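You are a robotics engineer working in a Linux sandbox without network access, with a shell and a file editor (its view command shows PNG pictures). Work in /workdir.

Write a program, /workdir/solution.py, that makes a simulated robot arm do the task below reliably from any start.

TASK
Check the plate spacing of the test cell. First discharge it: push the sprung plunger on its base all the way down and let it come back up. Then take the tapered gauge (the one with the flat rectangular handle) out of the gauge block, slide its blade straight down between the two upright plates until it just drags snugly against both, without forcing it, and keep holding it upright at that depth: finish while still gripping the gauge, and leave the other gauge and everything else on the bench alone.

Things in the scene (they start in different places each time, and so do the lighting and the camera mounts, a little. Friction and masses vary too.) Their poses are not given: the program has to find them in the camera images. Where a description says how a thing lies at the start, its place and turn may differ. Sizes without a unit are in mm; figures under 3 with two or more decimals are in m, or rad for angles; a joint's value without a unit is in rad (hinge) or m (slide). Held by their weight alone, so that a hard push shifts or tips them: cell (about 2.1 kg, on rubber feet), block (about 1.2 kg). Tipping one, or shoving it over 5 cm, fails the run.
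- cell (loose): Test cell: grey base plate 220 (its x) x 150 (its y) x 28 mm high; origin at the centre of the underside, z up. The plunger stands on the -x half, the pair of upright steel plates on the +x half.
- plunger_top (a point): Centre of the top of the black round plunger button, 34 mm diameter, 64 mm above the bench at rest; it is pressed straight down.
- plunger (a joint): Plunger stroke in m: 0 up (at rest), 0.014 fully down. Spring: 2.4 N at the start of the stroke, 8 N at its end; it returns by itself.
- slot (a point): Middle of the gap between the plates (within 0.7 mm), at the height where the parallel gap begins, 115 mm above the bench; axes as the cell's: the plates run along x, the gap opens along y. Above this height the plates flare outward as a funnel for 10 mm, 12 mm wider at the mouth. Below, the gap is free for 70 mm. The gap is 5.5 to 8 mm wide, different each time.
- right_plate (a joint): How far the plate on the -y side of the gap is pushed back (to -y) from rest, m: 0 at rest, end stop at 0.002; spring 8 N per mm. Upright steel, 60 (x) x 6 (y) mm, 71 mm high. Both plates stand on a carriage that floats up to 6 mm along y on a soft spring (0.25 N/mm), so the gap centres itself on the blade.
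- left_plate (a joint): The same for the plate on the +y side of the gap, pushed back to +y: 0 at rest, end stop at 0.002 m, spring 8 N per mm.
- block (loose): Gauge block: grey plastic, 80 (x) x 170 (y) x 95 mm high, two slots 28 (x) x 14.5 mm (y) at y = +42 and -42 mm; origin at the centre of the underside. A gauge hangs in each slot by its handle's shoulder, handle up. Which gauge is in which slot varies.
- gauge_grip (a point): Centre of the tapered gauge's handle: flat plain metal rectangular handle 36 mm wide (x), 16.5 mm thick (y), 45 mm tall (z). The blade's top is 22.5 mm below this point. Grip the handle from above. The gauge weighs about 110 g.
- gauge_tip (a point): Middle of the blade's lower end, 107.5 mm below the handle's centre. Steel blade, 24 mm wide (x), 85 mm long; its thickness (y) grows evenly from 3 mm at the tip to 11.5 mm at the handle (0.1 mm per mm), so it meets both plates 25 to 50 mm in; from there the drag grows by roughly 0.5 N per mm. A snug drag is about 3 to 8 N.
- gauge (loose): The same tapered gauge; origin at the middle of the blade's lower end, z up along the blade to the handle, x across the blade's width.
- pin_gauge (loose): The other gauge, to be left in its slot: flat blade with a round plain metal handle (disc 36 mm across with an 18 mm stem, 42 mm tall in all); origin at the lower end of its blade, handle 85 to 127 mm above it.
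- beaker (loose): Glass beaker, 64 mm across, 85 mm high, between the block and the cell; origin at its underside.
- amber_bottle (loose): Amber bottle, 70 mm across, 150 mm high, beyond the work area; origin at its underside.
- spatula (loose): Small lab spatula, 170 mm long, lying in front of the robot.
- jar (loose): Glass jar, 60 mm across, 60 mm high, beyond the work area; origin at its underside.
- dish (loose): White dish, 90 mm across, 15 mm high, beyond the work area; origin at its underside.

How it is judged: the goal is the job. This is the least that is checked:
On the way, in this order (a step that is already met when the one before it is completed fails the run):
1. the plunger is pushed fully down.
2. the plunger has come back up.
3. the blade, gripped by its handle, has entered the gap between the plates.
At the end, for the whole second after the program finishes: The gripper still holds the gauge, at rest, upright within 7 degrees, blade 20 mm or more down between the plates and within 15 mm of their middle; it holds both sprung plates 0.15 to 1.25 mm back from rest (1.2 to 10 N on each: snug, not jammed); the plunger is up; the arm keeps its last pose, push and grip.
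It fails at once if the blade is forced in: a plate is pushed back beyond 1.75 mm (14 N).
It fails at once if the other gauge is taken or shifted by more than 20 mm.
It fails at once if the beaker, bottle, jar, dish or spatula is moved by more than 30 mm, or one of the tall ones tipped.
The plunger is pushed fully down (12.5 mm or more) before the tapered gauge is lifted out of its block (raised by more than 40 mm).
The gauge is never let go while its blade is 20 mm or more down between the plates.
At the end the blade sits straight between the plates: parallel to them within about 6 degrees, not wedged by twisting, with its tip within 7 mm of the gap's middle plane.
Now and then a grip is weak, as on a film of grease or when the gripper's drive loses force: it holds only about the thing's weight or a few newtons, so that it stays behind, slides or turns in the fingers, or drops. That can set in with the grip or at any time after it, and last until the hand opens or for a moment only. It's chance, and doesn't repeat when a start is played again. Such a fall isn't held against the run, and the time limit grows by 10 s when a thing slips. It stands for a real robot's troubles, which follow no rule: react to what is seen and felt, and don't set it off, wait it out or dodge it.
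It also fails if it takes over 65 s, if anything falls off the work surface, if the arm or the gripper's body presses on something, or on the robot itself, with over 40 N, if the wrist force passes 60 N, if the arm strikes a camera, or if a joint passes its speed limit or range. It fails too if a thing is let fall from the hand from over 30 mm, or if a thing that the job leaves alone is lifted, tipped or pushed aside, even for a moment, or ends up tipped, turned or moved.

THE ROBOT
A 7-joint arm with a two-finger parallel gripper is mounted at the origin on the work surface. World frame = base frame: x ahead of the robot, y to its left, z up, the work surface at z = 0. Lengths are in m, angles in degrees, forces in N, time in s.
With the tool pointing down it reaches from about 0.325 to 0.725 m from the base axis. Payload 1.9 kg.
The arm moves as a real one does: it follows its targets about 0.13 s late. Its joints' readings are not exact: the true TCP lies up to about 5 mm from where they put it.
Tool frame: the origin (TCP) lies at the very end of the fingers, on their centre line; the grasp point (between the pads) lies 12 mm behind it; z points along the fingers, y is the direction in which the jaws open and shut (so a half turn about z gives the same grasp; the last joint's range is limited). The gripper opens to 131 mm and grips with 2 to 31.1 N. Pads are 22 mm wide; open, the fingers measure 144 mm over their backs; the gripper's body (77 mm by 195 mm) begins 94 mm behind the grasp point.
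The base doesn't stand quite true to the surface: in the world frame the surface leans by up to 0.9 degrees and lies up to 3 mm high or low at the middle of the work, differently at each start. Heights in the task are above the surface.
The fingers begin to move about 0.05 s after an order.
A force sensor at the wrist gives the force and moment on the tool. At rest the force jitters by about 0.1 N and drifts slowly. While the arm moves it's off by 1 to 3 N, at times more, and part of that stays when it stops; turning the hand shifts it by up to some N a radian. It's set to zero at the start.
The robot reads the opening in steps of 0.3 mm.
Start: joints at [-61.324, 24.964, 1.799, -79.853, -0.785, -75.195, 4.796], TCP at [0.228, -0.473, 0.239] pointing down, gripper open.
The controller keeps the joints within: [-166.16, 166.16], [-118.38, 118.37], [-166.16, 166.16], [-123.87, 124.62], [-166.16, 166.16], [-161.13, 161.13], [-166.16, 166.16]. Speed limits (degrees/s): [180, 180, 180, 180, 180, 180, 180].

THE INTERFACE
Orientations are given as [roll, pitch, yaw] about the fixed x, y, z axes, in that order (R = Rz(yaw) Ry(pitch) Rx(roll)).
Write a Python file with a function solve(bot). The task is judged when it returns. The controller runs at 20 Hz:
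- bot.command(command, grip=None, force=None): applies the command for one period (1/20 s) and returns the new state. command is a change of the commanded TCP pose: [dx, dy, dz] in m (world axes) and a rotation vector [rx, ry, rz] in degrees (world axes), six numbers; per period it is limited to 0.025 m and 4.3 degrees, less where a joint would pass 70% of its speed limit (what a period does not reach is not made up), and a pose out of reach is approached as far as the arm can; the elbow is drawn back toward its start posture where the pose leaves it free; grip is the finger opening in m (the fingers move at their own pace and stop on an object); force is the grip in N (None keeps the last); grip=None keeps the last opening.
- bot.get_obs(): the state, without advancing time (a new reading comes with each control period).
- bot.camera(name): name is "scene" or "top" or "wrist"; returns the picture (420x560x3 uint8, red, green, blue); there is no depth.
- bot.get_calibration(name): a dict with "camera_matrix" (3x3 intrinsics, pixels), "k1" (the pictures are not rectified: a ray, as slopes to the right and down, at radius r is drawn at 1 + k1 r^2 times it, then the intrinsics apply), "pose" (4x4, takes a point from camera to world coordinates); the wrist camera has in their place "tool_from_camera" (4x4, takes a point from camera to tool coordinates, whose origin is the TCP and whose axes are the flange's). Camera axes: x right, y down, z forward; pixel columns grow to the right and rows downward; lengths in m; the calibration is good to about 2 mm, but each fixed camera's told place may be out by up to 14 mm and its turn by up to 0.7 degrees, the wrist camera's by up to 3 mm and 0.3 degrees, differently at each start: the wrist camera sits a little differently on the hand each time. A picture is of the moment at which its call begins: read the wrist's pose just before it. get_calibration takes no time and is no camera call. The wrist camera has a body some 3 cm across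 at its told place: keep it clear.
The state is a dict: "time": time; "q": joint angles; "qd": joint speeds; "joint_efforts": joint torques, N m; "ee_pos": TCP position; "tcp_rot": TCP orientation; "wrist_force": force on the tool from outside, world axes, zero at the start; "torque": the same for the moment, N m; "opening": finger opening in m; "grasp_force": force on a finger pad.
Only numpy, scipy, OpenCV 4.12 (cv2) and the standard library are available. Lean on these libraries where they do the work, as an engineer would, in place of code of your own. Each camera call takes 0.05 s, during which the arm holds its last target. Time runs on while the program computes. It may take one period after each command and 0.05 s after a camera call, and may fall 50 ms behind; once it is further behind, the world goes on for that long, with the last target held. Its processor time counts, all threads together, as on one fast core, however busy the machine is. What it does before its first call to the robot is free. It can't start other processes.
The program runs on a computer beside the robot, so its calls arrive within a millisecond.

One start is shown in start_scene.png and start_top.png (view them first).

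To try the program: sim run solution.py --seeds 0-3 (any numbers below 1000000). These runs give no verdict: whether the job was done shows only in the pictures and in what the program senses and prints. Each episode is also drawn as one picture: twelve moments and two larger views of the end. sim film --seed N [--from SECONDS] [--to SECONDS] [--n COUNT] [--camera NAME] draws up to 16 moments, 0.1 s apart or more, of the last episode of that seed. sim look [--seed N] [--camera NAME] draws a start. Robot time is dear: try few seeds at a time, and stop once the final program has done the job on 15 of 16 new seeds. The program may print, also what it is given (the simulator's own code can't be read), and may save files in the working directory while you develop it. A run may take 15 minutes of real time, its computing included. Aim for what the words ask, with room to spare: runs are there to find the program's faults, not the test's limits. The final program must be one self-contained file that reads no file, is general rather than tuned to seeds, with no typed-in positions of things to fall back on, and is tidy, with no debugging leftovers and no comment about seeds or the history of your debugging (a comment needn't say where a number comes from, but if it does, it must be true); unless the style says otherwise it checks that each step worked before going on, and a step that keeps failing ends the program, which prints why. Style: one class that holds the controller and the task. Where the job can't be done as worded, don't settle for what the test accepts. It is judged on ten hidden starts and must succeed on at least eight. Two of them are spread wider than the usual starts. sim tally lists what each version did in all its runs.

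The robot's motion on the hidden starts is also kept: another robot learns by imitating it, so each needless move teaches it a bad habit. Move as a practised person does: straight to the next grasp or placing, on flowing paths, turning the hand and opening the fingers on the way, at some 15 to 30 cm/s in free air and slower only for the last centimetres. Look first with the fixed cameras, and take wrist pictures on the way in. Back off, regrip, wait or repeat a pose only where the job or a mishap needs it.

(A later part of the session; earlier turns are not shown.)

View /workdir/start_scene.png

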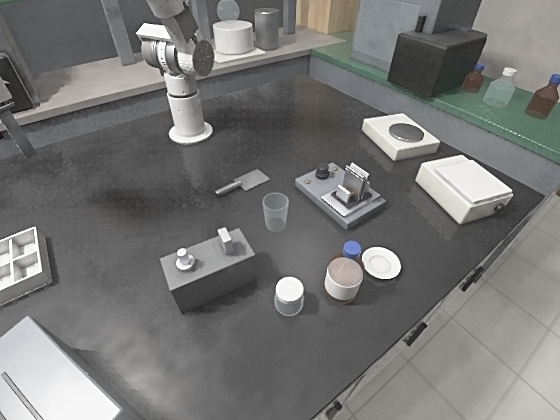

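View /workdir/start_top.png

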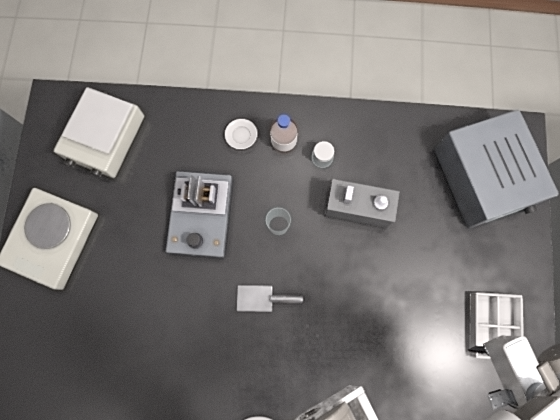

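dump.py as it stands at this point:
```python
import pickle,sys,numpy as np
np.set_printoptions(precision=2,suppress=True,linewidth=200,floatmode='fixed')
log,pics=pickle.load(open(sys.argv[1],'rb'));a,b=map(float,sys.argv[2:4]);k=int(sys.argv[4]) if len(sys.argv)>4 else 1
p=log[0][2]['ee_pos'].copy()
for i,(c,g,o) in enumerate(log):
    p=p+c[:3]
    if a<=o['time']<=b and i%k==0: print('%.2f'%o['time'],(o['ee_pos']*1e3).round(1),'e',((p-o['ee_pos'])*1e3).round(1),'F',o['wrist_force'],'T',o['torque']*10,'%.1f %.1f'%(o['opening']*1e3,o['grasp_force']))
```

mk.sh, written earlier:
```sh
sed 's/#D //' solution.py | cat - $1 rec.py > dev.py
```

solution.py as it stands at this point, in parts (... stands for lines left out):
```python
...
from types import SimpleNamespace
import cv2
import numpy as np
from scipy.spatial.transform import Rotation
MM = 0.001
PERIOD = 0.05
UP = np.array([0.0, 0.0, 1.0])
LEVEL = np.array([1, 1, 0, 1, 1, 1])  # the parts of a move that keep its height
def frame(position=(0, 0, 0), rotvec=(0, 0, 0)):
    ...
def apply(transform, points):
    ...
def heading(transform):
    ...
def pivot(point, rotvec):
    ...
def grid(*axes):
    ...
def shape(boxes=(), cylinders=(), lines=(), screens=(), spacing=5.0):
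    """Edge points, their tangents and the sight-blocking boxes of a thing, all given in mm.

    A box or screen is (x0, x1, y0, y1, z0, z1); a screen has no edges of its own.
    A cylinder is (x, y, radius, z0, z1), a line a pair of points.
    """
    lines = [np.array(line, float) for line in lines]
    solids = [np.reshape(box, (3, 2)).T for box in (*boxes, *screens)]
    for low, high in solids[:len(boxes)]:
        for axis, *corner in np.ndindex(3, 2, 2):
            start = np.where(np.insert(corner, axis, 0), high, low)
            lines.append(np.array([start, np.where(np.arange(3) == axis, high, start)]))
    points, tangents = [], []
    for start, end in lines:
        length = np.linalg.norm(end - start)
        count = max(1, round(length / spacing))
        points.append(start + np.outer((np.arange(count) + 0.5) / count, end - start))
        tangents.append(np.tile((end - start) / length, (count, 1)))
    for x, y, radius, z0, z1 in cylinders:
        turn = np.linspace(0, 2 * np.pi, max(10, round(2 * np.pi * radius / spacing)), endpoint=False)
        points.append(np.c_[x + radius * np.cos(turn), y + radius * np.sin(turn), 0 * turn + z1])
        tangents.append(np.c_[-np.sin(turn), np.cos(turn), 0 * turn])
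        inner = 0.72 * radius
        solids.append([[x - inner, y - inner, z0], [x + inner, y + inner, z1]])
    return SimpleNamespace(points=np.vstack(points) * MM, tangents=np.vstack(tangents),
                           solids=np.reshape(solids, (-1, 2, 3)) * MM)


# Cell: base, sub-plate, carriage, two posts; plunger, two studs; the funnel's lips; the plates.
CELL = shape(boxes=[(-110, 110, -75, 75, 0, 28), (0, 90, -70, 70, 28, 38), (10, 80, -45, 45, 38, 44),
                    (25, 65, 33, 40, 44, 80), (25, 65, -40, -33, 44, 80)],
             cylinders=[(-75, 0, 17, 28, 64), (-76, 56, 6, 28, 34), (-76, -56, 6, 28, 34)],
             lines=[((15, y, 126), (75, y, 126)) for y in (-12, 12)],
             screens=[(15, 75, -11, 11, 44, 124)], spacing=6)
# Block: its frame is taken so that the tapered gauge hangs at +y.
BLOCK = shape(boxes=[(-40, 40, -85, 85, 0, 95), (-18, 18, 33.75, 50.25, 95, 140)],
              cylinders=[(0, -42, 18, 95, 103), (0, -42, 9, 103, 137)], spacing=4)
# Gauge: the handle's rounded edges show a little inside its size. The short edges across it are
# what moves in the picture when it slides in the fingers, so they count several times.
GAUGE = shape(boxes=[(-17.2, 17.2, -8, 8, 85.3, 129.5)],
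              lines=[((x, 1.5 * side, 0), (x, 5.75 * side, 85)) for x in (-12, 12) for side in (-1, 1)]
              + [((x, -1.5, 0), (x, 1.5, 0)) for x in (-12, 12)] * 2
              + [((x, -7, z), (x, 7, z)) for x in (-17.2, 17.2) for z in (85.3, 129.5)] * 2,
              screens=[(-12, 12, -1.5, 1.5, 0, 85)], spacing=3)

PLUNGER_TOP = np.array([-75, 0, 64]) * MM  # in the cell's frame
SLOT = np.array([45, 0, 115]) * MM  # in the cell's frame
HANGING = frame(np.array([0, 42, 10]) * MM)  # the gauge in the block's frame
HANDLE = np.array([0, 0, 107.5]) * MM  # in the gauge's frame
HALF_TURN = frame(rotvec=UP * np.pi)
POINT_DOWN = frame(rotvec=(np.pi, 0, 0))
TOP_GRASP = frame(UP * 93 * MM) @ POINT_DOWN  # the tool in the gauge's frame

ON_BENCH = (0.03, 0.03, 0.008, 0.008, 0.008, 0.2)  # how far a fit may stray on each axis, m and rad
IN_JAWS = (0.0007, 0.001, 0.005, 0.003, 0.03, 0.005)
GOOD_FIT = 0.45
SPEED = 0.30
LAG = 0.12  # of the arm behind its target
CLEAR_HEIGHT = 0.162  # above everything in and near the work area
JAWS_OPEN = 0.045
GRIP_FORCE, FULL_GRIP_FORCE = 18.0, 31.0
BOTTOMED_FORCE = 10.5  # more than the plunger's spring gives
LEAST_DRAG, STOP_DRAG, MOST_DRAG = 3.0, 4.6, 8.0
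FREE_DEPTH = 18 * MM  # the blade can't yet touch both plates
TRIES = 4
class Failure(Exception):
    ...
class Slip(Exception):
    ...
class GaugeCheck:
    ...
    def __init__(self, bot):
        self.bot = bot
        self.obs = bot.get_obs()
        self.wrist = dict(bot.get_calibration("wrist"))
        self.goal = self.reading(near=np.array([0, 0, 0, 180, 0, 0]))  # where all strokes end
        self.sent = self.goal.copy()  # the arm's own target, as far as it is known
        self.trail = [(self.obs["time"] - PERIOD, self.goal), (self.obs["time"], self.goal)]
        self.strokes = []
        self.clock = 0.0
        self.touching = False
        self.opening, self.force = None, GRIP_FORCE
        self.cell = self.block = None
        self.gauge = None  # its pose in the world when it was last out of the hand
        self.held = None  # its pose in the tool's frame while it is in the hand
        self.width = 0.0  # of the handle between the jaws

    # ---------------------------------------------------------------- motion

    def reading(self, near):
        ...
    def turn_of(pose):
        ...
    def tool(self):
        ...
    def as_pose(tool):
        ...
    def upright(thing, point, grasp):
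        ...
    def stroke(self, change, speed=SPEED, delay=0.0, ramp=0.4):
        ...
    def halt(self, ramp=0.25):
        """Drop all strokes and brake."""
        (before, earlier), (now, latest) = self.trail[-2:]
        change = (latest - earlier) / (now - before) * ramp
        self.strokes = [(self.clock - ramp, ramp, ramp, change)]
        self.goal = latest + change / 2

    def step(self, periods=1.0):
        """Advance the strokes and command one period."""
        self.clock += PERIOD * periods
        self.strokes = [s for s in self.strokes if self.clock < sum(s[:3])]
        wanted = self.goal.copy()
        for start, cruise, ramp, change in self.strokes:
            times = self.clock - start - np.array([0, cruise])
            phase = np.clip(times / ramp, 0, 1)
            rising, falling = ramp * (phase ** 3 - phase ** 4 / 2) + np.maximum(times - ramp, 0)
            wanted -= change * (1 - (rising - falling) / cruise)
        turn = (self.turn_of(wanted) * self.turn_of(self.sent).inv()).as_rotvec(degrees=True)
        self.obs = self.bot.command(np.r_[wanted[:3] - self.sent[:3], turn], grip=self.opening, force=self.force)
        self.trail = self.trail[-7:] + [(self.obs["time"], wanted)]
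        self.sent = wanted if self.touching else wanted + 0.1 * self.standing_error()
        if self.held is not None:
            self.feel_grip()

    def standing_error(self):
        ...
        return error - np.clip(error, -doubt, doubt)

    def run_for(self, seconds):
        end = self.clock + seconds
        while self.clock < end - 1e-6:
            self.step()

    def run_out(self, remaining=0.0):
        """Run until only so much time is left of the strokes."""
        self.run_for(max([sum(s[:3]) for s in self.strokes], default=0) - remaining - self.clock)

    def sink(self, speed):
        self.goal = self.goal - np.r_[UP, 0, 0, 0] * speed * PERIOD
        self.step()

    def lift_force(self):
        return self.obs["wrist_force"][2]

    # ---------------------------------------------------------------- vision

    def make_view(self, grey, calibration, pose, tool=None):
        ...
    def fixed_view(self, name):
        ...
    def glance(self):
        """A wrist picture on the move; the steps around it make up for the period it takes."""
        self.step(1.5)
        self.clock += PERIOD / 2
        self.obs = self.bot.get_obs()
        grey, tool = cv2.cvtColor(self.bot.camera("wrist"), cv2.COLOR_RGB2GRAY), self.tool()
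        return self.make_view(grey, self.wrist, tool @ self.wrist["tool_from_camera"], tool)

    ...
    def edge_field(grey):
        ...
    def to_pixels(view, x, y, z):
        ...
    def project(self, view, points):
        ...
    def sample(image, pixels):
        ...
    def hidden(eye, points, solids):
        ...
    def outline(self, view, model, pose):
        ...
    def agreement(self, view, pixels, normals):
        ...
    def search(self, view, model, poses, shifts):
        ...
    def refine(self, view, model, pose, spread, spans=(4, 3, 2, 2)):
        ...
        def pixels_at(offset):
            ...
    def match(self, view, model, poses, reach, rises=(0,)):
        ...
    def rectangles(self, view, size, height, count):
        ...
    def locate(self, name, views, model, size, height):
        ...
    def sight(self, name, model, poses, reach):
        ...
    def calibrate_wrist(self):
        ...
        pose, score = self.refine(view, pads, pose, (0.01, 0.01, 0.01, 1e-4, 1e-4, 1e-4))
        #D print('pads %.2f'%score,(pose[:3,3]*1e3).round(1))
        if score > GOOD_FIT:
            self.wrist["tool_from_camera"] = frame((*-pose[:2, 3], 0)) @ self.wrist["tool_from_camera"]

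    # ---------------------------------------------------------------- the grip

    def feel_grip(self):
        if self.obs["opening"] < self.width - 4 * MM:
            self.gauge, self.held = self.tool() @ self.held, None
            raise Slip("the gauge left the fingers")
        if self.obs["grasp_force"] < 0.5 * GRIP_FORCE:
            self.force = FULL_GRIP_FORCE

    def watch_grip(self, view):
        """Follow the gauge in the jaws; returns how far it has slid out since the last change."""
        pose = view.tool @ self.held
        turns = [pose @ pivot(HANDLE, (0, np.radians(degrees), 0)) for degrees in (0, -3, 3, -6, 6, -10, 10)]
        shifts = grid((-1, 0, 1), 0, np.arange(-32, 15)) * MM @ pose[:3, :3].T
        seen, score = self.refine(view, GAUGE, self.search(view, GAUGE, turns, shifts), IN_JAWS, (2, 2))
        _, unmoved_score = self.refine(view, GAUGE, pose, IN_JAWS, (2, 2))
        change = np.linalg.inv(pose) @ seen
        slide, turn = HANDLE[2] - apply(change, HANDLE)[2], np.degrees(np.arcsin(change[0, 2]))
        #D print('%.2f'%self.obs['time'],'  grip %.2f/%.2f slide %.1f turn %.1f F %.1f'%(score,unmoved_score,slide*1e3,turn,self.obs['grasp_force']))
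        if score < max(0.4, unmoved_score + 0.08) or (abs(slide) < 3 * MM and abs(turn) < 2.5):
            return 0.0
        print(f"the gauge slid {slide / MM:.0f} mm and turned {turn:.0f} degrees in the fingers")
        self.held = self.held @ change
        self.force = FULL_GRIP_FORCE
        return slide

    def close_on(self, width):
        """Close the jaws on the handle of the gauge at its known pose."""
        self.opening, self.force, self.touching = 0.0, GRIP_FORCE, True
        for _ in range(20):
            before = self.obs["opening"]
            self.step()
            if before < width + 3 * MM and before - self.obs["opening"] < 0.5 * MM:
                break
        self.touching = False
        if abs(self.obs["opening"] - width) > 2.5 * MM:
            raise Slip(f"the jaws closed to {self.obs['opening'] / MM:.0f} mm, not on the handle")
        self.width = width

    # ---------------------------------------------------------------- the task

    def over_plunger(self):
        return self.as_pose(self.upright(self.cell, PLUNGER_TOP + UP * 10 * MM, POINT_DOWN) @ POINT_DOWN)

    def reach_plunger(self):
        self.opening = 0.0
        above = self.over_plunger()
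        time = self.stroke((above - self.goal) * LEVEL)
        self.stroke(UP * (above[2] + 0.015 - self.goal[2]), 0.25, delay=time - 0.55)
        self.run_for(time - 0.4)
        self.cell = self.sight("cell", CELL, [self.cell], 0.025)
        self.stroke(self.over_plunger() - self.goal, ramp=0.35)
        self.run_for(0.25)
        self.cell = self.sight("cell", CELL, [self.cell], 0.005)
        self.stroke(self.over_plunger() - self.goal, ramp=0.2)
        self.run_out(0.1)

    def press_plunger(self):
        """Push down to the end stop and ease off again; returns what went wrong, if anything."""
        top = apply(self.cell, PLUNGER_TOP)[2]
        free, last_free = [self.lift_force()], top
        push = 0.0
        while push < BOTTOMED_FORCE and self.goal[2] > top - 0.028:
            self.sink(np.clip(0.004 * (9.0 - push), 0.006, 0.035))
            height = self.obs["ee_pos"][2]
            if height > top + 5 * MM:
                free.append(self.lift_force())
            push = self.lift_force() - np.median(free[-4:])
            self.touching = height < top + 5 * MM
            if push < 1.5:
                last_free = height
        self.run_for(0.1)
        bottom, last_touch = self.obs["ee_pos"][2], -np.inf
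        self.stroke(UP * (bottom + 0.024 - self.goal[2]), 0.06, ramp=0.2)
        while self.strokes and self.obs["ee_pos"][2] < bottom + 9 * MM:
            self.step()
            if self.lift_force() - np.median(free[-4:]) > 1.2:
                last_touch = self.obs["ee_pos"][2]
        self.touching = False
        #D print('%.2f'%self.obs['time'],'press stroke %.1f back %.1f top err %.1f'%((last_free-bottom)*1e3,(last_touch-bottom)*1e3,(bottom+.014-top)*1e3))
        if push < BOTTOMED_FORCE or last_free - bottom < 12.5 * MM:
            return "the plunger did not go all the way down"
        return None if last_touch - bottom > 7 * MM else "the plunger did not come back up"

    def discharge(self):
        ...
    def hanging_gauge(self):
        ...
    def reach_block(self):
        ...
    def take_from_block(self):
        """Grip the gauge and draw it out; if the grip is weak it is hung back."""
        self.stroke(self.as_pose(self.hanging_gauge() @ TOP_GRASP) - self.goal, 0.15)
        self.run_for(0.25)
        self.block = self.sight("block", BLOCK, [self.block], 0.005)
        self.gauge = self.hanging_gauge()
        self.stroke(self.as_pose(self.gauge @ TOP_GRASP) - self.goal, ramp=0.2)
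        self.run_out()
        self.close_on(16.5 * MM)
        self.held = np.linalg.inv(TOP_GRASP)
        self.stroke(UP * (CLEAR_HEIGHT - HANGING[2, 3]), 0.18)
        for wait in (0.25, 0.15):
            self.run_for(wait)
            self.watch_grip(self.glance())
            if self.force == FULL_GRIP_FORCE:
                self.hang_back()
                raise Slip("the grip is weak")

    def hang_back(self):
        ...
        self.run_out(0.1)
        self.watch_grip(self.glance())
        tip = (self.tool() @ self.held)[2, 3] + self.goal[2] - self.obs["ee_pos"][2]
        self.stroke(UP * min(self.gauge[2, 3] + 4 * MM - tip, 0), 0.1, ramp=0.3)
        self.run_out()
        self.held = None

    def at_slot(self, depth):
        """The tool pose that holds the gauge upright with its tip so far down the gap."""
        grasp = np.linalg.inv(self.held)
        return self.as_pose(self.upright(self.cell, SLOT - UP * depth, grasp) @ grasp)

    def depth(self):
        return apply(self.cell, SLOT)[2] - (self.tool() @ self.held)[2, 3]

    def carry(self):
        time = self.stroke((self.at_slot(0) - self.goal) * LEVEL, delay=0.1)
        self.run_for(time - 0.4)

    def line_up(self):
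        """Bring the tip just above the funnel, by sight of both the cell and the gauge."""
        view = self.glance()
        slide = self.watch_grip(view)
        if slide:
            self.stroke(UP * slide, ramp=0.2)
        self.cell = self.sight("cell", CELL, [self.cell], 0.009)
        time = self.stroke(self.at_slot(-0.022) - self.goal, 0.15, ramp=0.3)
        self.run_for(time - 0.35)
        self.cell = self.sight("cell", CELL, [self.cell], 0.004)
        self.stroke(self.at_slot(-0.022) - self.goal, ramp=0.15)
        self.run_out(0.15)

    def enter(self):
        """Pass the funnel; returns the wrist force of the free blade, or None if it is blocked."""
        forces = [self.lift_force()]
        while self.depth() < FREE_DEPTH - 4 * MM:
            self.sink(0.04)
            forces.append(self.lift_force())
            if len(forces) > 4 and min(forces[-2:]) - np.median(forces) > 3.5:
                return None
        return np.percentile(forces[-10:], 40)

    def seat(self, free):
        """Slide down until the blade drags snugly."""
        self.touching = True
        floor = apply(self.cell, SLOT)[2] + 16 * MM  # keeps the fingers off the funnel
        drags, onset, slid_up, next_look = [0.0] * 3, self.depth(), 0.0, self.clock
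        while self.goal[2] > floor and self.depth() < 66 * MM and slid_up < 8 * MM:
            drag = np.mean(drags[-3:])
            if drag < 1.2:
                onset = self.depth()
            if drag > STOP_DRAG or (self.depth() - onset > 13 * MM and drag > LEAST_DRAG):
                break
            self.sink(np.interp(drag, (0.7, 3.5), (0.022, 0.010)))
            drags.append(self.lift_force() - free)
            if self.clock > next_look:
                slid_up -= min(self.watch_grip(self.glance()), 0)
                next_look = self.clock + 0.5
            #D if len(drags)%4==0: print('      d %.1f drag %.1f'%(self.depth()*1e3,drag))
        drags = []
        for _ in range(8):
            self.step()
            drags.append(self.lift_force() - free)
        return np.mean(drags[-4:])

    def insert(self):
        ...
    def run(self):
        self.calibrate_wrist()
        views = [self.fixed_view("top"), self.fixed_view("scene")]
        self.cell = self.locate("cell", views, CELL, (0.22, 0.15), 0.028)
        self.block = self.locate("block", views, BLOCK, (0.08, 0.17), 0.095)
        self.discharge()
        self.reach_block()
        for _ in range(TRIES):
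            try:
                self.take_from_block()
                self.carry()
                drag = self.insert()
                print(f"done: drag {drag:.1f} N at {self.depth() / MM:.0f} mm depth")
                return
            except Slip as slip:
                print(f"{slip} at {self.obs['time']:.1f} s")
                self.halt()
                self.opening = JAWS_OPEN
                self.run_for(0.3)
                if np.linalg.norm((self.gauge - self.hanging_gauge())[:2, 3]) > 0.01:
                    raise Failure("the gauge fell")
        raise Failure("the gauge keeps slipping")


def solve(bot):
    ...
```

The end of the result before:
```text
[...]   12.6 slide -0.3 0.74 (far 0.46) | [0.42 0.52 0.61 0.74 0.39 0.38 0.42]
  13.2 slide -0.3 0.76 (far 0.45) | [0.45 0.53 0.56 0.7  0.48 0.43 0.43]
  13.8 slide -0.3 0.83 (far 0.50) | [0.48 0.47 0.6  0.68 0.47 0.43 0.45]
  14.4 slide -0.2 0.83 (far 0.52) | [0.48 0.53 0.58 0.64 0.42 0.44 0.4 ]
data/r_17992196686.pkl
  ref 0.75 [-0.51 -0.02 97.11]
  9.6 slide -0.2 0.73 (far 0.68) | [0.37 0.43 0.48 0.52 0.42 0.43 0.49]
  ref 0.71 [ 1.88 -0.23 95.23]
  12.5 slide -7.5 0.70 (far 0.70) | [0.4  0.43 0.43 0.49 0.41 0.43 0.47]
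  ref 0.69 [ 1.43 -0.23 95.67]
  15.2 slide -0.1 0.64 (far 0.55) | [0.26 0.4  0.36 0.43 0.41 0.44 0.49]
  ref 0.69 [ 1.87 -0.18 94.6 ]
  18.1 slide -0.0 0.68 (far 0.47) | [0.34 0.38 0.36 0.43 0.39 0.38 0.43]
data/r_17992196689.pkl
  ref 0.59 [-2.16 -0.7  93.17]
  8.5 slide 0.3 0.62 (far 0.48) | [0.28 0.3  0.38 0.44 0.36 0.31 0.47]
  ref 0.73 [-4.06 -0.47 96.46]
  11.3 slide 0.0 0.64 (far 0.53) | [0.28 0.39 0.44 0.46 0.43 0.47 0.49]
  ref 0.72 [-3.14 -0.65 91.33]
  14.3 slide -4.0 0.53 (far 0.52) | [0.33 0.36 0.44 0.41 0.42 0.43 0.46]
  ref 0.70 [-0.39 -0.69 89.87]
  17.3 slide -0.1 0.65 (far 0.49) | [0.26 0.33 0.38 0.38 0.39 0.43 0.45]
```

```bash
cd /workdir; cat > t7.py <<'E'
exec(open('t6.py').read().split("for f in")[0])
STRIP=grid(np.arange(-19,20,.35),np.arange(-5,5.1,2.5),129.5).reshape(5,-1,3)*MM
def tex(g,w,pose,slides):
    W=apply(pose,STRIP)[None]-slides[:,None,None,None]*pose[:3,2]
    px=g.project(w,W);pr=g.sample(w.grey,px.reshape(len(slides),-1,2)).reshape(len(slides),5,-1).mean(1)
    d=np.diff(pr,axis=1);d=d/np.sqrt(abs(d)+2);d-=d.mean(1,keepdims=True);return d/np.linalg.norm(d,axis=1,keepdims=True)
S=np.arange(-14,34,.4)*MM
for f in sorted(glob.glob('old/r_*'))+sorted(glob.glob('data/r_*')):
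    l,P=pickle.load(open(f,'rb'));b=Fake(P);g=GaugeCheck(b);g.calibrate_wrist();held=None;print(f)
    for i,p in enumerate(P):
        if p[0]!='wrist':continue
        if not .015<p[1]['opening']<.018: held=None;continue
        b.i=i;w=g.glance();T=w.tool
        if held is None:
            pose=T@np.linalg.inv(TOP_GRASP)@frame([0,0,-.003 if 'old' in f else 0])
            q=g.search(w,HM,[pose],grid(np.arange(-8,8.1,.4),(-.5,0,.5),(-2,0,2))*MM@pose[:3,:3].T);q,s=g.refine(w,HM,q,(.002,.001,.002,.001,.001,.003),(2,2))
            held=np.linalg.inv(T)@q;last=ref=tex(g,w,q,np.zeros(1))[0];print();continue
        t=time.process_time();X=tex(g,w,T@held,S);c=X@ref;c2=X@last;last=X[35];t=time.process_time()-t
        print('  %.1f ref: %.1f %.2f far %.2f | last: %.1f %.2f far %.2f'%(p[1]['time'],S[c.argmax()]*1e3,c.max(),c[abs(S)>.002].max(),S[c2.argmax()]*1e3,c2.max(),c2[abs(S)>.002].max()),round(t,3))
E
OMP_NUM_THREADS=1 OPENBLAS_NUM_THREADS=1 python3 t7.py | grep .
```

```text
old/r_17992192732.pkl
  10.6 ref: 0.0 0.98 far 0.70 | last: 0.0 0.98 far 0.70 0.005
  11.0 ref: 0.0 0.96 far 0.72 | last: 0.0 0.99 far 0.72 0.007
  12.4 ref: 0.0 0.88 far 0.72 | last: 0.0 0.93 far 0.76 0.005
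  13.3 ref: 0.0 0.86 far 0.68 | last: 0.0 0.91 far 0.73 0.006
  13.8 ref: 0.0 0.86 far 0.67 | last: 0.0 0.99 far 0.69 0.005
  18.4 ref: -0.4 0.84 far 0.57 | last: 0.0 0.92 far 0.67 0.006
old/r_17992192753.pkl
  11.3 ref: 0.0 0.99 far 0.32 | last: 0.0 0.99 far 0.32 0.004
  11.8 ref: 0.0 0.98 far 0.32 | last: 0.0 0.99 far 0.32 0.004
  12.7 ref: 0.0 0.97 far 0.35 | last: 0.0 0.98 far 0.35 0.004
  13.3 ref: 0.0 0.96 far 0.35 | last: 0.0 0.98 far 0.31 0.005
  13.8 ref: 0.0 0.96 far 0.40 | last: 0.0 1.00 far 0.36 0.004
  18.3 ref: 0.0 0.96 far 0.38 | last: 0.0 0.98 far 0.35 0.004
old/r_17992192776.pkl
  10.6 ref: 0.0 0.97 far 0.45 | last: 0.0 0.97 far 0.45 0.003
  11.0 ref: 0.0 0.92 far 0.45 | last: 0.0 0.98 far 0.54 0.004
  12.4 ref: 0.0 0.74 far 0.39 | last: 0.0 0.88 far 0.55 0.004
  13.3 ref: 0.0 0.73 far 0.39 | last: 0.0 0.97 far 0.68 0.004
  13.8 ref: 0.0 0.75 far 0.41 | last: 0.0 1.00 far 0.65 0.003
  18.6 ref: -0.4 0.78 far 0.35 | last: -0.4 0.91 far 0.58 0.004
data/r_17992196461.pkl
  9.1 ref: 0.0 0.99 far 0.56 | last: 0.0 0.99 far 0.56 0.004
  10.8 ref: 0.0 0.83 far 0.44 | last: 0.0 0.84 far 0.40 0.004
  10.9 ref: 0.0 0.81 far 0.43 | last: 0.0 0.99 far 0.32 0.004
  11.3 ref: 0.0 0.76 far 0.42 | last: 0.0 0.98 far 0.31 0.004
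  12.6 ref: 0.0 0.59 far 0.38 | last: 0.0 0.82 far 0.22 0.004
  13.2 ref: 0.0 0.63 far 0.37 | last: 0.0 0.98 far 0.23 0.003
  13.8 ref: 0.0 0.66 far 0.38 | last: 0.0 0.99 far 0.23 0.004
  14.4 ref: 0.0 0.68 far 0.39 | last: 0.0 0.96 far 0.24 0.004
data/r_17992196686.pkl
  9.6 ref: 0.0 0.99 far 0.59 | last: 0.0 0.99 far 0.59 0.004
  12.5 ref: 7.6 0.94 far 0.94 | last: 7.6 0.94 far 0.94 0.004
  15.2 ref: 0.0 0.98 far 0.58 | last: 0.0 0.98 far 0.58 0.004
  18.1 ref: 0.0 0.99 far 0.60 | last: 0.0 0.99 far 0.60 0.003
data/r_17992196689.pkl
  8.5 ref: 0.0 0.98 far 0.41 | last: 0.0 0.98 far 0.41 0.003
  11.3 ref: 0.0 0.99 far 0.41 | last: 0.0 0.99 far 0.41 0.003
  14.3 ref: 0.0 0.96 far 0.41 | last: 0.0 0.96 far 0.41 0.004
  17.3 ref: 0.0 0.98 far 0.47 | last: 0.0 0.98 far 0.47 0.003
```

```bash
cd /workdir; python3 dump.py data/r_17992196686.pkl 11.7 13.0; python3 dump.py data/r_17992196461.pkl 10.5 15.5 2
```

```text
11.70 [ 678.30 -152.60   96.30] e [1.00 4.00 1.10] F [-0.67  0.34 -0.81] T [-0.07 -0.16 -0.05] 44.9 0.0
11.75 [ 678.40 -152.60   97.00] e [1.00 4.00 0.40] F [-0.58  0.89 -0.83] T [ 0.37 -0.30  0.01] 40.3 0.0
11.80 [ 678.80 -152.30   98.10] e [ 0.50  3.80 -0.60] F [-0.61  1.40 -0.29] T [ 0.12 -0.18 -0.22] 31.8 0.0
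11.85 [ 678.40 -150.10   98.80] e [ 0.90  1.60 -1.40] F [-2.99  4.84  2.51] T [ 9.40  4.70 -0.10] 21.6 2.2
11.90 [ 677.70 -147.50   98.70] e [ 1.60 -1.00 -1.30] F [-3.76  3.35  1.58] T [6.74 6.81 0.10] 16.4 18.0
11.95 [ 677.80 -147.50   98.70] e [ 1.60 -1.00 -1.30] F [-3.51  4.16  0.13] T [8.59 6.88 0.02] 16.4 18.0
12.00 [ 677.80 -147.50   98.70] e [ 1.60 -1.00 -1.10] F [-3.94  5.77  2.29] T [13.10  7.72  0.33] 16.4 18.0
12.05 [ 677.80 -147.50   98.70] e [ 2.00 -0.90  0.20] F [-4.26  4.01  1.66] T [8.37 8.29 0.12] 16.4 18.0
12.10 [ 678.60 -147.20   98.60] e [ 1.60 -1.10  2.90] F [-2.66  5.01  0.28] T [10.30  4.55  0.10] 16.4 11.5
12.15 [ 678.80 -147.10   98.80] e [ 1.70 -1.10  6.70] F [-2.64  5.69 -1.78] T [11.11  4.19  0.03] 16.4 10.6
12.20 [ 679.30 -147.00  100.40] e [ 1.60 -1.10 10.90] F [-2.17  4.96 -2.10] T [10.43  3.43 -0.02] 16.4 10.5
12.25 [ 679.60 -147.00  104.20] e [ 1.60 -1.00 18.40] F [-1.83  4.97 -2.65] T [11.74  3.68  0.02] 16.4 10.5
12.35 [ 680.50 -147.20  117.10] e [ 0.90 -0.70 16.20] F [-2.22  6.00 -2.80] T [12.42  4.93  0.01] 16.4 31.0
12.40 [ 680.80 -147.40  122.80] e [ 0.70 -0.40 19.10] F [-1.94  5.54 -3.71] T [10.98  3.24  0.03] 16.4 31.0
12.45 [ 680.70 -147.80  129.30] e [ 1.00  0.20 18.20] F [-2.40  5.64 -3.78] T [10.27  3.32  0.08] 16.4 31.0
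12.50 [ 681.00 -148.20  137.40] e [ 0.80  0.70 13.00] F [-2.17  4.80 -3.38] T [10.81  4.23  0.02] 16.4 31.0
12.60 [ 682.60 -148.30  149.30] e [-0.60  1.00  0.90] F [-1.91  5.28 -2.73] T [11.62  4.41 -0.04] 16.4 31.0
12.65 [ 682.60 -148.40  151.00] e [-0.80  1.30 -1.50] F [-1.91  4.97 -2.67] T [12.15  3.59  0.06] 16.4 31.0
12.70 [ 682.60 -148.40  151.00] e [-0.80  1.60 -3.50] F [-1.62  4.94 -1.33] T [12.65  3.13  0.10] 16.4 31.0
12.75 [ 682.60 -148.40  151.00] e [-0.90  1.70 -6.60] F [-1.69  4.77 -2.19] T [11.95  2.91  0.04] 16.4 31.0
12.80 [ 682.70 -148.40  151.00] e [ -0.90   2.00 -10.70] F [-2.91  5.37  1.23] T [13.47  5.36  0.14] 16.4 31.0
12.85 [ 682.80 -148.40  150.40] e [ -1.20   2.20 -15.00] F [-3.40  6.02  3.27] T [15.58  7.32  0.09] 16.4 31.1
12.90 [ 682.90 -148.10  147.80] e [ -1.30   2.20 -17.40] F [-3.83  5.81  4.35] T [14.92  8.62  0.12] 16.4 31.0
12.95 [ 682.70 -148.00  143.10] e [ -1.20   2.20 -17.80] F [-3.67  6.33  3.56] T [15.27  7.86  0.01] 16.4 31.0
13.00 [ 682.60 -147.70  137.80] e [ -1.10   2.10 -17.50] F [-2.74  6.60  3.28] T [15.41  7.00  0.06] 16.4 31.0
10.58 [633.00 -20.30 255.60] e [ 4.90 37.90 -2.90] F [ 0.06 -0.01 -2.18] T [ 0.11 -0.08  0.03] 16.4 18.0
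10.68 [636.10   9.50 255.60] e [ 4.90 38.00 -3.20] F [-1.09 -0.47 -2.28] T [ 0.04 -0.06 -0.03] 16.4 18.0
10.78 [639.10  39.30 255.30] e [ 4.90 38.00 -3.10] F [-1.43  0.58 -2.44] T [ 0.01 -0.05 -0.02] 16.4 18.0
10.93 [643.70  85.50 254.50] e [ 4.20 30.60 -2.40] F [ 0.14  1.01 -1.10] T [ 1.74 -0.77 -0.04] 16.4 18.0
11.08 [645.90 114.40 253.80] e [ 2.90 10.50 -2.40] F [-0.67  1.24 -2.32] T [ 0.84  0.20 -0.06] 16.4 18.0
11.18 [647.10 122.20 252.40] e [ 1.60  3.00 -4.90] F [ 0.12  1.18 -1.51] T [ 0.84 -0.36 -0.13] 16.4 18.0
11.28 [647.80 123.50 249.10] e [  0.40   1.60 -10.90] F [-0.45 -0.08 -1.54] T [ 0.25 -0.40 -0.05] 16.4 18.0
11.43 [647.10 122.90 238.60] e [ 0.60  2.10 -8.60] F [-0.45  0.10 -1.52] T [ 0.01 -0.07 -0.05] 16.4 18.0
11.53 [646.50 123.50 232.10] e [ 0.80  1.90 -6.90] F [-0.93  0.21 -1.46] T [ 0.17 -0.01 -0.07] 16.4 18.0
11.63 [646.30 124.10 226.90] e [ 1.00  1.60 -6.00] F [-0.47 -0.44 -1.29] T [ 0.18 -0.00 -0.03] 16.4 18.0
11.73 [646.00 124.70 222.30] e [ 1.10  1.00 -5.30] F [-0.31  0.10 -1.98] T [ 0.08 -0.14  0.02] 16.4 18.0
11.83 [646.00 124.90 218.10] e [ 1.20  0.70 -5.20] F [-0.48 -0.06 -1.93] T [ 0.11 -0.03  0.01] 16.4 18.0
11.93 [645.90 124.90 214.10] e [ 1.20  0.60 -5.10] F [ 0.33  0.27 -1.34] T [ 0.21 -0.12 -0.09] 16.4 18.0
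12.03 [645.90 124.90 210.00] e [ 1.20  0.60 -5.00] F [-0.39 -0.09 -1.73] T [ 0.15 -0.11  0.00] 16.4 18.0
12.13 [645.80 124.80 206.10] e [ 1.20  0.50 -5.00] F [-0.01  0.14 -1.38] T [ 0.12 -0.14  0.07] 16.4 18.0
12.23 [645.80 124.80 202.10] e [ 1.20  0.50 -5.00] F [-0.52 -0.48 -1.25] T [ 0.13 -0.13 -0.02] 16.4 18.0
12.33 [645.80 124.70 198.20] e [ 1.20  0.50 -5.00] F [-0.32 -0.38 -1.32] T [ 0.09 -0.16  0.04] 16.4 18.0
12.43 [645.80 124.70 194.20] e [ 1.30  0.50 -5.00] F [-0.59  0.02 -1.74] T [ 0.15 -0.06  0.05] 16.4 18.0
12.53 [645.70 124.60 190.20] e [ 1.30  0.60 -4.10] F [-0.47 -0.20 -1.26] T [ 0.12 -0.12  0.10] 16.4 18.0
12.68 [645.50 124.60 186.30] e [ 1.50  0.60 -1.30] F [-0.54 -0.17 -1.74] T [ 0.05 -0.00 -0.14] 16.4 18.0
12.78 [646.00 124.60 185.80] e [ 1.00  0.60 -3.00] F [-0.68 -0.10 -1.23] T [ 0.01 -0.17 -0.00] 16.4 18.0
12.88 [645.80 124.60 183.60] e [ 1.20  0.60 -3.00] F [-0.36  0.09 -1.78] T [0.16 0.12 0.03] 16.4 18.0
12.98 [645.70 124.60 181.20] e [ 1.30  0.60 -2.80] F [-0.13  0.04 -1.72] T [ 0.08 -0.03 -0.02] 16.4 18.0
13.08 [645.70 124.60 179.10] e [ 1.30  0.60 -2.80] F [-0.59 -0.10 -1.54] T [ 0.17 -0.16  0.10] 16.4 18.0
13.18 [645.70 124.60 176.90] e [ 1.30  0.60 -1.70] F [-0.46 -0.04 -1.65] T [ 0.10 -0.19 -0.01] 16.4 18.0
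13.33 [645.70 124.60 175.10] e [ 1.30  0.60 -2.20] F [-0.76 -0.10 -1.38] T [ 0.16 -0.08 -0.10] 16.4 18.0
13.43 [645.90 124.50 173.80] e [ 1.10  0.60 -3.00] F [-0.22 -0.30 -1.26] T [ 0.10 -0.08  0.04] 16.4 18.0
13.53 [645.70 124.50 171.30] e [ 1.30  0.60 -2.80] F [-0.65 -0.14 -2.05] T [ 0.08 -0.09  0.06] 16.4 18.0
13.63 [645.70 124.60 169.10] e [ 1.30  0.60 -2.80] F [-0.31 -0.02 -1.51] T [ 0.11 -0.11  0.14] 16.4 18.0
13.73 [645.80 124.50 167.20] e [ 1.20  0.60 -3.10] F [-0.70 -0.45 -0.82] T [0.06 0.12 0.00] 16.4 18.0
13.88 [645.90 124.50 165.00] e [ 1.10  0.70 -2.00] F [-0.48 -0.14 -0.02] T [ 0.16 -0.07  0.05] 16.4 18.0
13.98 [646.00 124.50 164.20] e [ 1.00  0.70 -3.20] F [-0.98  0.04  0.58] T [0.01 0.45 0.02] 16.4 18.0
14.08 [646.10 124.50 162.20] e [ 0.90  0.60 -2.90] F [-1.06  0.26  1.14] T [0.18 0.19 0.06] 16.4 18.0
14.18 [646.20 124.50 160.60] e [ 0.80  0.70 -2.80] F [-0.68  0.07  1.88] T [0.13 0.14 0.12] 16.4 18.0
14.28 [646.20 124.50 159.20] e [ 0.80  0.70 -2.50] F [-0.36 -0.08  2.16] T [0.19 0.04 0.12] 16.4 18.0
14.38 [646.20 124.50 157.90] e [ 0.80  0.70 -1.80] F [-0.37 -0.16  2.94] T [0.17 0.13 0.02] 16.4 18.0
14.53 [646.20 124.50 156.90] e [ 0.80  0.70 -1.80] F [-0.61  0.02  3.28] T [ 0.18 -0.00  0.09] 16.4 18.0
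14.63 [646.20 124.50 156.10] e [ 0.80  0.70 -1.50] F [-0.73 -0.17  3.37] T [ 0.17 -0.21  0.13] 16.4 18.0
14.73 [646.10 124.50 155.40] e [ 0.90  0.70 -0.70] F [-0.54  0.21  3.83] T [ 0.27 -0.65  0.16] 16.4 18.0
14.83 [646.10 124.50 155.30] e [ 0.90  0.70 -0.70] F [-0.66  0.03  3.96] T [ 0.17 -0.69  0.08] 16.4 18.0
14.93 [646.10 124.50 155.30] e [ 0.90  0.70 -0.70] F [-0.47 -0.03  3.94] T [ 0.16 -0.73  0.15] 16.4 18.0
```

```bash
cd /workdir; mv data/r_* old/; python3 - <<'E'
s=open('solution.py').read()
def rep(a,b):
    global s
    assert s.count(a)==1,a
    s=s.replace(a,b)
def between(a,b,new):
    global s
    i=s.index(a);j=s.index(b,i);s=s[:i]+new+s[j:]
between("# Gauge: the handle's rounded","PLUNGER_TOP =",'''# Gauge: the handle's rounded edges show a little inside its size. Seen from above, the short edges
# across it fix its place along x, so they count several times.
HANDLE_BOX = (-17.2, 17.2, -8, 8, 85.3, 129.5)
HANDLE_ENDS = [((x, -7, z), (x, 7, z)) for x in HANDLE_BOX[:2] for z in HANDLE_BOX[4:]] * 2
BLADE_EDGES = ([((x, 1.5 * side, 0), (x, 5.75 * side, 85)) for x in (-12, 12) for side in (-1, 1)]
               + [((x, -1.5, 0), (x, 1.5, 0)) for x in (-12, 12)] * 2)
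HANDLE = shape(boxes=[HANDLE_BOX], lines=HANDLE_ENDS, spacing=3)
GAUGE = shape(boxes=[HANDLE_BOX], lines=HANDLE_ENDS + BLADE_EDGES, screens=[(-12, 12, -1.5, 1.5, 0, 85)], spacing=3)
HANDLE_TOP = grid(np.arange(-19, 20, 0.35), (-5, -2.5, 0, 2.5, 5), 129.5) * MM  # five rows along it

''')
rep("HANDLE = np.array([0, 0, 107.5]) * MM","HANDLE_CENTRE = np.array([0, 0, 107.5]) * MM")
rep("        self.touching = False\n        self.opening, self.force","""        self.owed = 0.0  # time taken by a picture that the strokes still have to make up
        self.descent = 0.0  # steady downward speed on top of the strokes
        self.touching = False
        self.opening, self.force""")
rep("        self.width = 0.0  # of the handle between the jaws\n","""        self.width = 0.0  # of the handle between the jaws
        self.grain = None  # how the top of the held handle last looked
        self.weak = False  # whether the present grip has given way
""")
rep("        self.goal = latest + change / 2\n","        self.goal, self.descent = latest + change / 2, 0.0\n")
between("    def step(self","        self.strokes = [s for",'''    def step(self, extra=0.0):
        """Advance the strokes and command one period."""
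        elapsed, self.owed = PERIOD + extra + self.owed, 0.0
        self.clock += elapsed
        self.goal = self.goal - np.r_[UP, 0, 0, 0] * self.descent * elapsed
''')
between("    def sink(self","    def lift_force","")
rep("        self.step(1.5)\n        self.clock += PERIOD / 2\n","        self.step(PERIOD / 2)\n        self.owed = PERIOD / 2\n")
between("    def feel_grip","    def close_on",'''    def feel_grip(self):
        if self.obs["opening"] < self.width - 4 * MM:
            self.gauge, self.held = self.tool() @ self.held, None
            raise Slip("the gauge left the fingers")
        if self.obs["grasp_force"] < 0.6 * GRIP_FORCE:
            self.weak, self.force = True, FULL_GRIP_FORCE

    def grains(self, view, slides):
        """The brushed pattern on top of the held handle, were it slid out by each of the lengths."""
        pose = view.tool @ self.held
        points = apply(pose, HANDLE_TOP) - np.multiply.outer(slides, pose[:3, 2])[:, None]
        steps = np.diff(self.sample(view.grey, self.project(view, points)).reshape(len(slides), 5, -1).mean(1))
        steps /= np.sqrt(np.abs(steps) + 2)
        steps -= steps.mean(1, keepdims=True)
        return steps / (np.linalg.norm(steps, axis=1, keepdims=True) + 1e-6)

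    def note_grip(self, view):
        """Measure where along the pads the handle sits, and remember how it looks."""
        pose = view.tool @ self.held
        shifts = grid(np.arange(-5, 5.1, 0.4), (-0.5, 0, 0.5), (-1.5, 0, 1.5)) * MM @ pose[:3, :3].T
        seen, score = self.refine(view, HANDLE, self.search(view, HANDLE, [pose], shifts), IN_JAWS, (2, 2))
        #D print('%.2f'%self.obs['time'],'note %.2f'%score,((np.linalg.inv(view.tool) @ seen)[:3,3]*1e3).round(1))
        if score > GOOD_FIT:
            self.held = self.held @ frame(((np.linalg.inv(pose) @ seen)[0, 3], 0, 0))
        self.grain = self.grains(view, [0.0])[0]

    def watch_grip(self, view):
        """Follow the gauge in the jaws; returns how far it slid out since the last look."""
        if self.grain is None:
            return 0.0
        slides = np.arange(-35, 85) * 0.4 * MM
        likeness = self.grains(view, slides) @ self.grain
        slide = slides[np.argmax(likeness + 0.1 * (slides == 0))]
        #D if slide or likeness.max()<.75: print('%.2f'%self.obs['time'],'  grip %.2f slide %.1f F %.1f'%(likeness.max(),slide*1e3,self.obs['grasp_force']))
        if abs(slide) > 1.5 * MM or likeness.max() < 0.4:
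            print(f"the gauge slid about {slide / MM:.0f} mm in the fingers")
            self.weak, self.force = True, FULL_GRIP_FORCE
        self.held = self.held @ frame(-UP * slide)
        self.grain = self.grains(view, [0.0])[0]
        return slide

    def refit_grip(self, view):
        """After a slip, with the blade in plain view: find how the gauge now lies in the jaws."""
        pose = view.tool @ self.held
        shifts = grid((-2, -1, 0, 1, 2), 0, np.arange(-16, 16.1, 1.5)) * MM @ pose[:3, :3].T
        turns = [pose @ pivot(HANDLE_CENTRE, (0, turn, 0)) for turn in np.radians(np.arange(-15, 16, 3))]
        seen, score = self.refine(view, GAUGE, self.search(view, GAUGE, turns, shifts), IN_JAWS, (2, 2))
        #D print('refit %.2f/%.2f'%(score,self.refine(view, GAUGE, pose, IN_JAWS, (2, 2))[1]),self.as_pose(np.linalg.inv(pose) @ seen).round(3))
        if score > max(GOOD_FIT, self.refine(view, GAUGE, pose, IN_JAWS, (2, 2))[1] + 0.1):
            change = np.linalg.inv(pose) @ seen
            self.held = self.held @ frame(change[:3, 3] * (1, 0, 1), (0, np.arcsin(change[0, 2]), 0))
            self.grain = self.grains(view, [0.0])[0]

''')
rep("        self.width = width\n","        self.width, self.weak, self.grain = width, False, None\n")
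rep("self.sink(np.clip(0.004 * (9.0 - push), 0.006, 0.035))","self.descent = np.interp(push, (3.0, 7.0), (0.035, 0.009))\n            self.step()")
rep("        self.run_for(0.1)\n        bottom,","        self.descent = 0.0\n        self.step()\n        bottom,")
between("        for wait in (0.25, 0.15):","    def at_slot",'''        self.note_grip(self.glance())
        for _ in range(2):
            self.run_for(0.15)
            self.watch_grip(self.glance())
            if self.weak:
                self.hang_back()
                raise Slip("the grip is weak")

    def hang_back(self):
        """Lower the gauge until its shoulder is nearly on the block."""
        self.halt()
        self.run_out(0.1)
        self.watch_grip(self.glance())
        height = self.gauge[2, 3] + max(self.held[2, 3], TOP_GRASP[2, 3]) + 4 * MM
        self.stroke(UP * min(height - self.goal[2], 0), 0.12, ramp=0.3)
        self.run_out()
        self.held = None

''')
between("    def carry","        self.cell = self.sight(\"cell\", CELL, [self.cell], 0.009)",'''    def carry(self):
        """Go over to the gap, keeping the tip clear of everything should the gauge slide."""
        self.stroke((self.at_slot(0) - self.goal) * LEVEL, delay=0.1)
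        while self.time_left() > 0.45:
            self.run_for(min(0.5, self.time_left() - 0.45))
            slide = self.watch_grip(self.glance())
            if slide > 0:
                self.stroke(UP * slide, ramp=0.15)

    def line_up(self):
        """Bring the tip just above the funnel."""
        if self.weak and self.grain is not None:
            self.refit_grip(self.glance())
''')
between("    def run_out","    def lift_force",'''    def time_left(self):
        return max([sum(stroke[:3]) for stroke in self.strokes], default=self.clock) - self.clock

    def run_out(self, remaining=0.0):
        """Run until only so much time is left of the strokes."""
        self.run_for(self.time_left() - remaining)

''')
rep("""        while self.depth() < FREE_DEPTH - 4 * MM:
            self.sink(0.04)
""","""        self.descent = 0.04
        while self.depth() < FREE_DEPTH - 4 * MM:
            self.step()
""")
rep("> 3.5:\n                return None","> 3.5:\n                self.descent = 0.0\n                return None")
rep("            self.sink(np.interp(drag, (0.7, 3.5), (0.022, 0.010)))\n","            self.descent = np.interp(drag, (0.7, 3.5), (0.022, 0.010))\n            self.step()\n")
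rep("        drags = []\n","        drags, self.descent = [], 0.0\n")
rep("            #D if len(drags)%4==0: print('      d %.1f drag %.1f'%(self.depth()*1e3,drag))\n","")
rep("        for _ in range(8):\n            self.step()\n            drags","        #D print('onset',round(onset*1e3,1),'depth',round(self.depth()*1e3,1))\n        for _ in range(8):\n            self.step()\n            drags")
rep('''                    raise Failure("the gauge fell")''','''                    self.stroke((0,0,0.25-self.goal[2]));self.opening=.12;self.run_out();self.run_for(.5);self.glance();self.fixed_view('top');self.fixed_view('scene')
                    raise Failure("the gauge fell")''')
open('solution.py','w').write(s)
E
sh mk.sh; sim run dev.py --seeds 4,5,9,11,12,21 | grep -v drawn
```

```text
seed 4: ran (14.35 s, 0.35 s of it while the program computed)
  peaks (forces smoothed over 0.04 s; joint_speed as a share of its limit): {'wrist_N': 14.94, 'joint_speed': 0.3}
  printed:
    pads 0.87 [-0.7 -0.4  0.4]
    2.10 cell 0.82 [ 6.074e+02 -1.500e+02 -5.000e-01] -19.0
    2.45 cell 0.78 [ 6.074e+02 -1.502e+02 -3.000e-01] -19.0
    4.25 press stroke 15.2 back 9.6 top err 5.5
    5.55 block 0.67 [531.1 133.2   2.7] -34.2
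    6.00 block 0.66 [531.4 133.5   1.9] -34.1
    7.05 note 0.60 [-2.3 -0.2 93.3]
    9.00 cell 0.74 [ 606.8 -150.5   -1.1] -19.1
    9.35 cell 0.77 [ 605.9 -150.6   -1.6] -19.3
    onset 48.9 depth 57.9
    done: drag 6.0 N at 60 mm depth
    /workdir/data/r_17992198068.pkl
seed 5: ran (14.37 s, 0.38 s of it while the program computed)
  peaks (forces smoothed over 0.04 s; joint_speed as a share of its limit): {'wrist_N': 14.0, 'joint_speed': 0.27}
  printed:
    pads 0.91 [ 0.7  0.2 -0.7]
    2.83 cell 0.87 [512.  150.1  -1.7] -10.1
    3.17 cell 0.84 [511.6 150.   -0.6] -9.9
    4.92 press stroke 14.7 back 10.7 top err 3.9
    6.38 block 0.85 [ 544.  -129.5   -0.8] 165.1
    6.83 block 0.70 [ 543.9 -129.9   -1. ] 165.1
    7.88 note 0.63 [-3.9 -0.2 94.6]
    9.68 cell 0.78 [510.7 148.7  -2.2] -9.8
    10.03 cell 0.78 [510.5 149.1  -2.8] -10.0
    onset 34.8 depth 43.9
    done: drag 6.5 N at 45 mm depth
    /workdir/data/r_17992198059.pkl
seed 9: ran (15.77 s, 0.32 s of it while the program computed)
  peaks (forces smoothed over 0.04 s; joint_speed as a share of its limit): {'wrist_N': 14.1, 'joint_speed': 0.34}
  printed:
    pads 0.91 [-1.   0.6 -2.4]
    3.12 cell 0.81 [503.  286.8  -1.4] 12.5
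    3.47 cell 0.81 [502.4 285.2  -2.8] 12.8
    5.22 press stroke 15.1 back 10.4 top err 3.8
    7.12 block 0.74 [ 696.8 -186.1    3.1] 18.5
    7.57 block 0.68 [ 695.7 -185.6    2.1] 19.0
    8.62 note 0.71 [ 0.7 -0.1 96.4]
    10.32   grip 0.71 slide 0.0 F 18.0
    10.82   grip 0.61 slide 0.0 F 18.0
    10.92 cell 0.77 [501.5 284.8  -2.7] 12.8
    11.27 cell 0.76 [501.8 283.5  -4.1] 12.7
    onset 39.6 depth 48.9
    done: drag 5.5 N at 51 mm depth
    /workdir/data/r_17992198142.pkl
seed 11: ran (15.57 s, 0.33 s of it while the program computed)
  peaks (forces smoothed over 0.04 s; joint_speed as a share of its limit): {'wrist_N': 14.46, 'joint_speed': 0.41}
  printed:
    pads 0.85 [-3.9  0.7 -1.3]
    1.43 cell 0.72 [ 415.1 -310.7   -4.3] -21.7
    1.77 cell 0.84 [ 416.2 -311.4   -6.7] -21.4
    3.48 press stroke 16.1 back 10.7 top err 6.1
    6.08 block 0.69 [616.5 310.2  -2.2] -24.6
    6.53 block 0.77 [616.7 309.5  -3.7] -24.6
    7.62 note 0.67 [-4.4 -0.6 97.3]
    9.93   grip 0.43 slide 2.4 F 18.0
    the gauge slid about 2 mm in the fingers
    10.53   grip 0.43 slide 0.0 F 31.0
    refit 0.64/0.59 [ 0.001 -0.     0.001  0.097  0.302  0.01 ]
    10.72 cell 0.61 [ 413.2 -316.2   -7. ] -22.1
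    11.07 cell 0.79 [ 414.4 -312.2   -6.6] -21.9
    onset 36.4 depth 47.8
    done: drag 5.7 N at 49 mm depth
    /workdir/data/r_17992198154.pkl
seed 12: ran (15.89 s, 0.39 s of it while the program computed)
  peaks (forces smoothed over 0.04 s; joint_speed as a share of its limit): {'wrist_N': 13.96, 'joint_speed': 0.27}
  printed:
    pads 0.96 [-0.1 -1.1 -3.7]
    3.24 cell 0.85 [563.3 251.1   0.6] -14.8
    3.59 cell 0.79 [5.630e+02 2.509e+02 5.000e-01] -14.8
    5.39 press stroke 15.9 back 9.8 top err 0.7
    7.09 block 0.78 [606.3 -89.1   3.9] -176.5
    7.54 block 0.69 [607.  -88.4   5.1] -176.4
    8.59 note 0.72 [-1.1  0.4 91.6]
    10.59 cell 0.72 [562.5 250.1  -0.6] -14.7
    10.94 cell 0.80 [ 5.626e+02  2.501e+02 -4.000e-01] -14.8
    onset 49.1 depth 57.5
    done: drag 5.9 N at 59 mm depth
    /workdir/data/r_17992198371.pkl
seed 21: ran (14.13 s, 0.48 s of it while the program computed)
  peaks (forces smoothed over 0.04 s; joint_speed as a share of its limit): {'wrist_N': 15.58, 'joint_speed': 0.31}
  printed:
    pads 0.94 [-0.3 -0.5 -2.4]
    1.93 cell 0.84 [ 467.9 -185.1    3.5] -18.8
    2.28 cell 0.80 [ 468.3 -184.7    4.3] -18.8
    4.08 press stroke 15.2 back 10.7 top err 2.3
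    5.93 block 0.71 [618.  286.5   1. ] 157.2
    6.38 block 0.75 [617.7 286.7   0.8] 157.2
    7.43 note 0.68 [ 0.1  0.3 93.3]
    9.68 cell 0.74 [ 467.9 -185.6    4. ] -18.9
    10.03 cell 0.79 [ 467.4 -186.     3.7] -18.9
    onset 29.8 depth 39.5
    done: drag 6.0 N at 41 mm depth
    /workdir/data/r_17992198342.pkl
6 run
```

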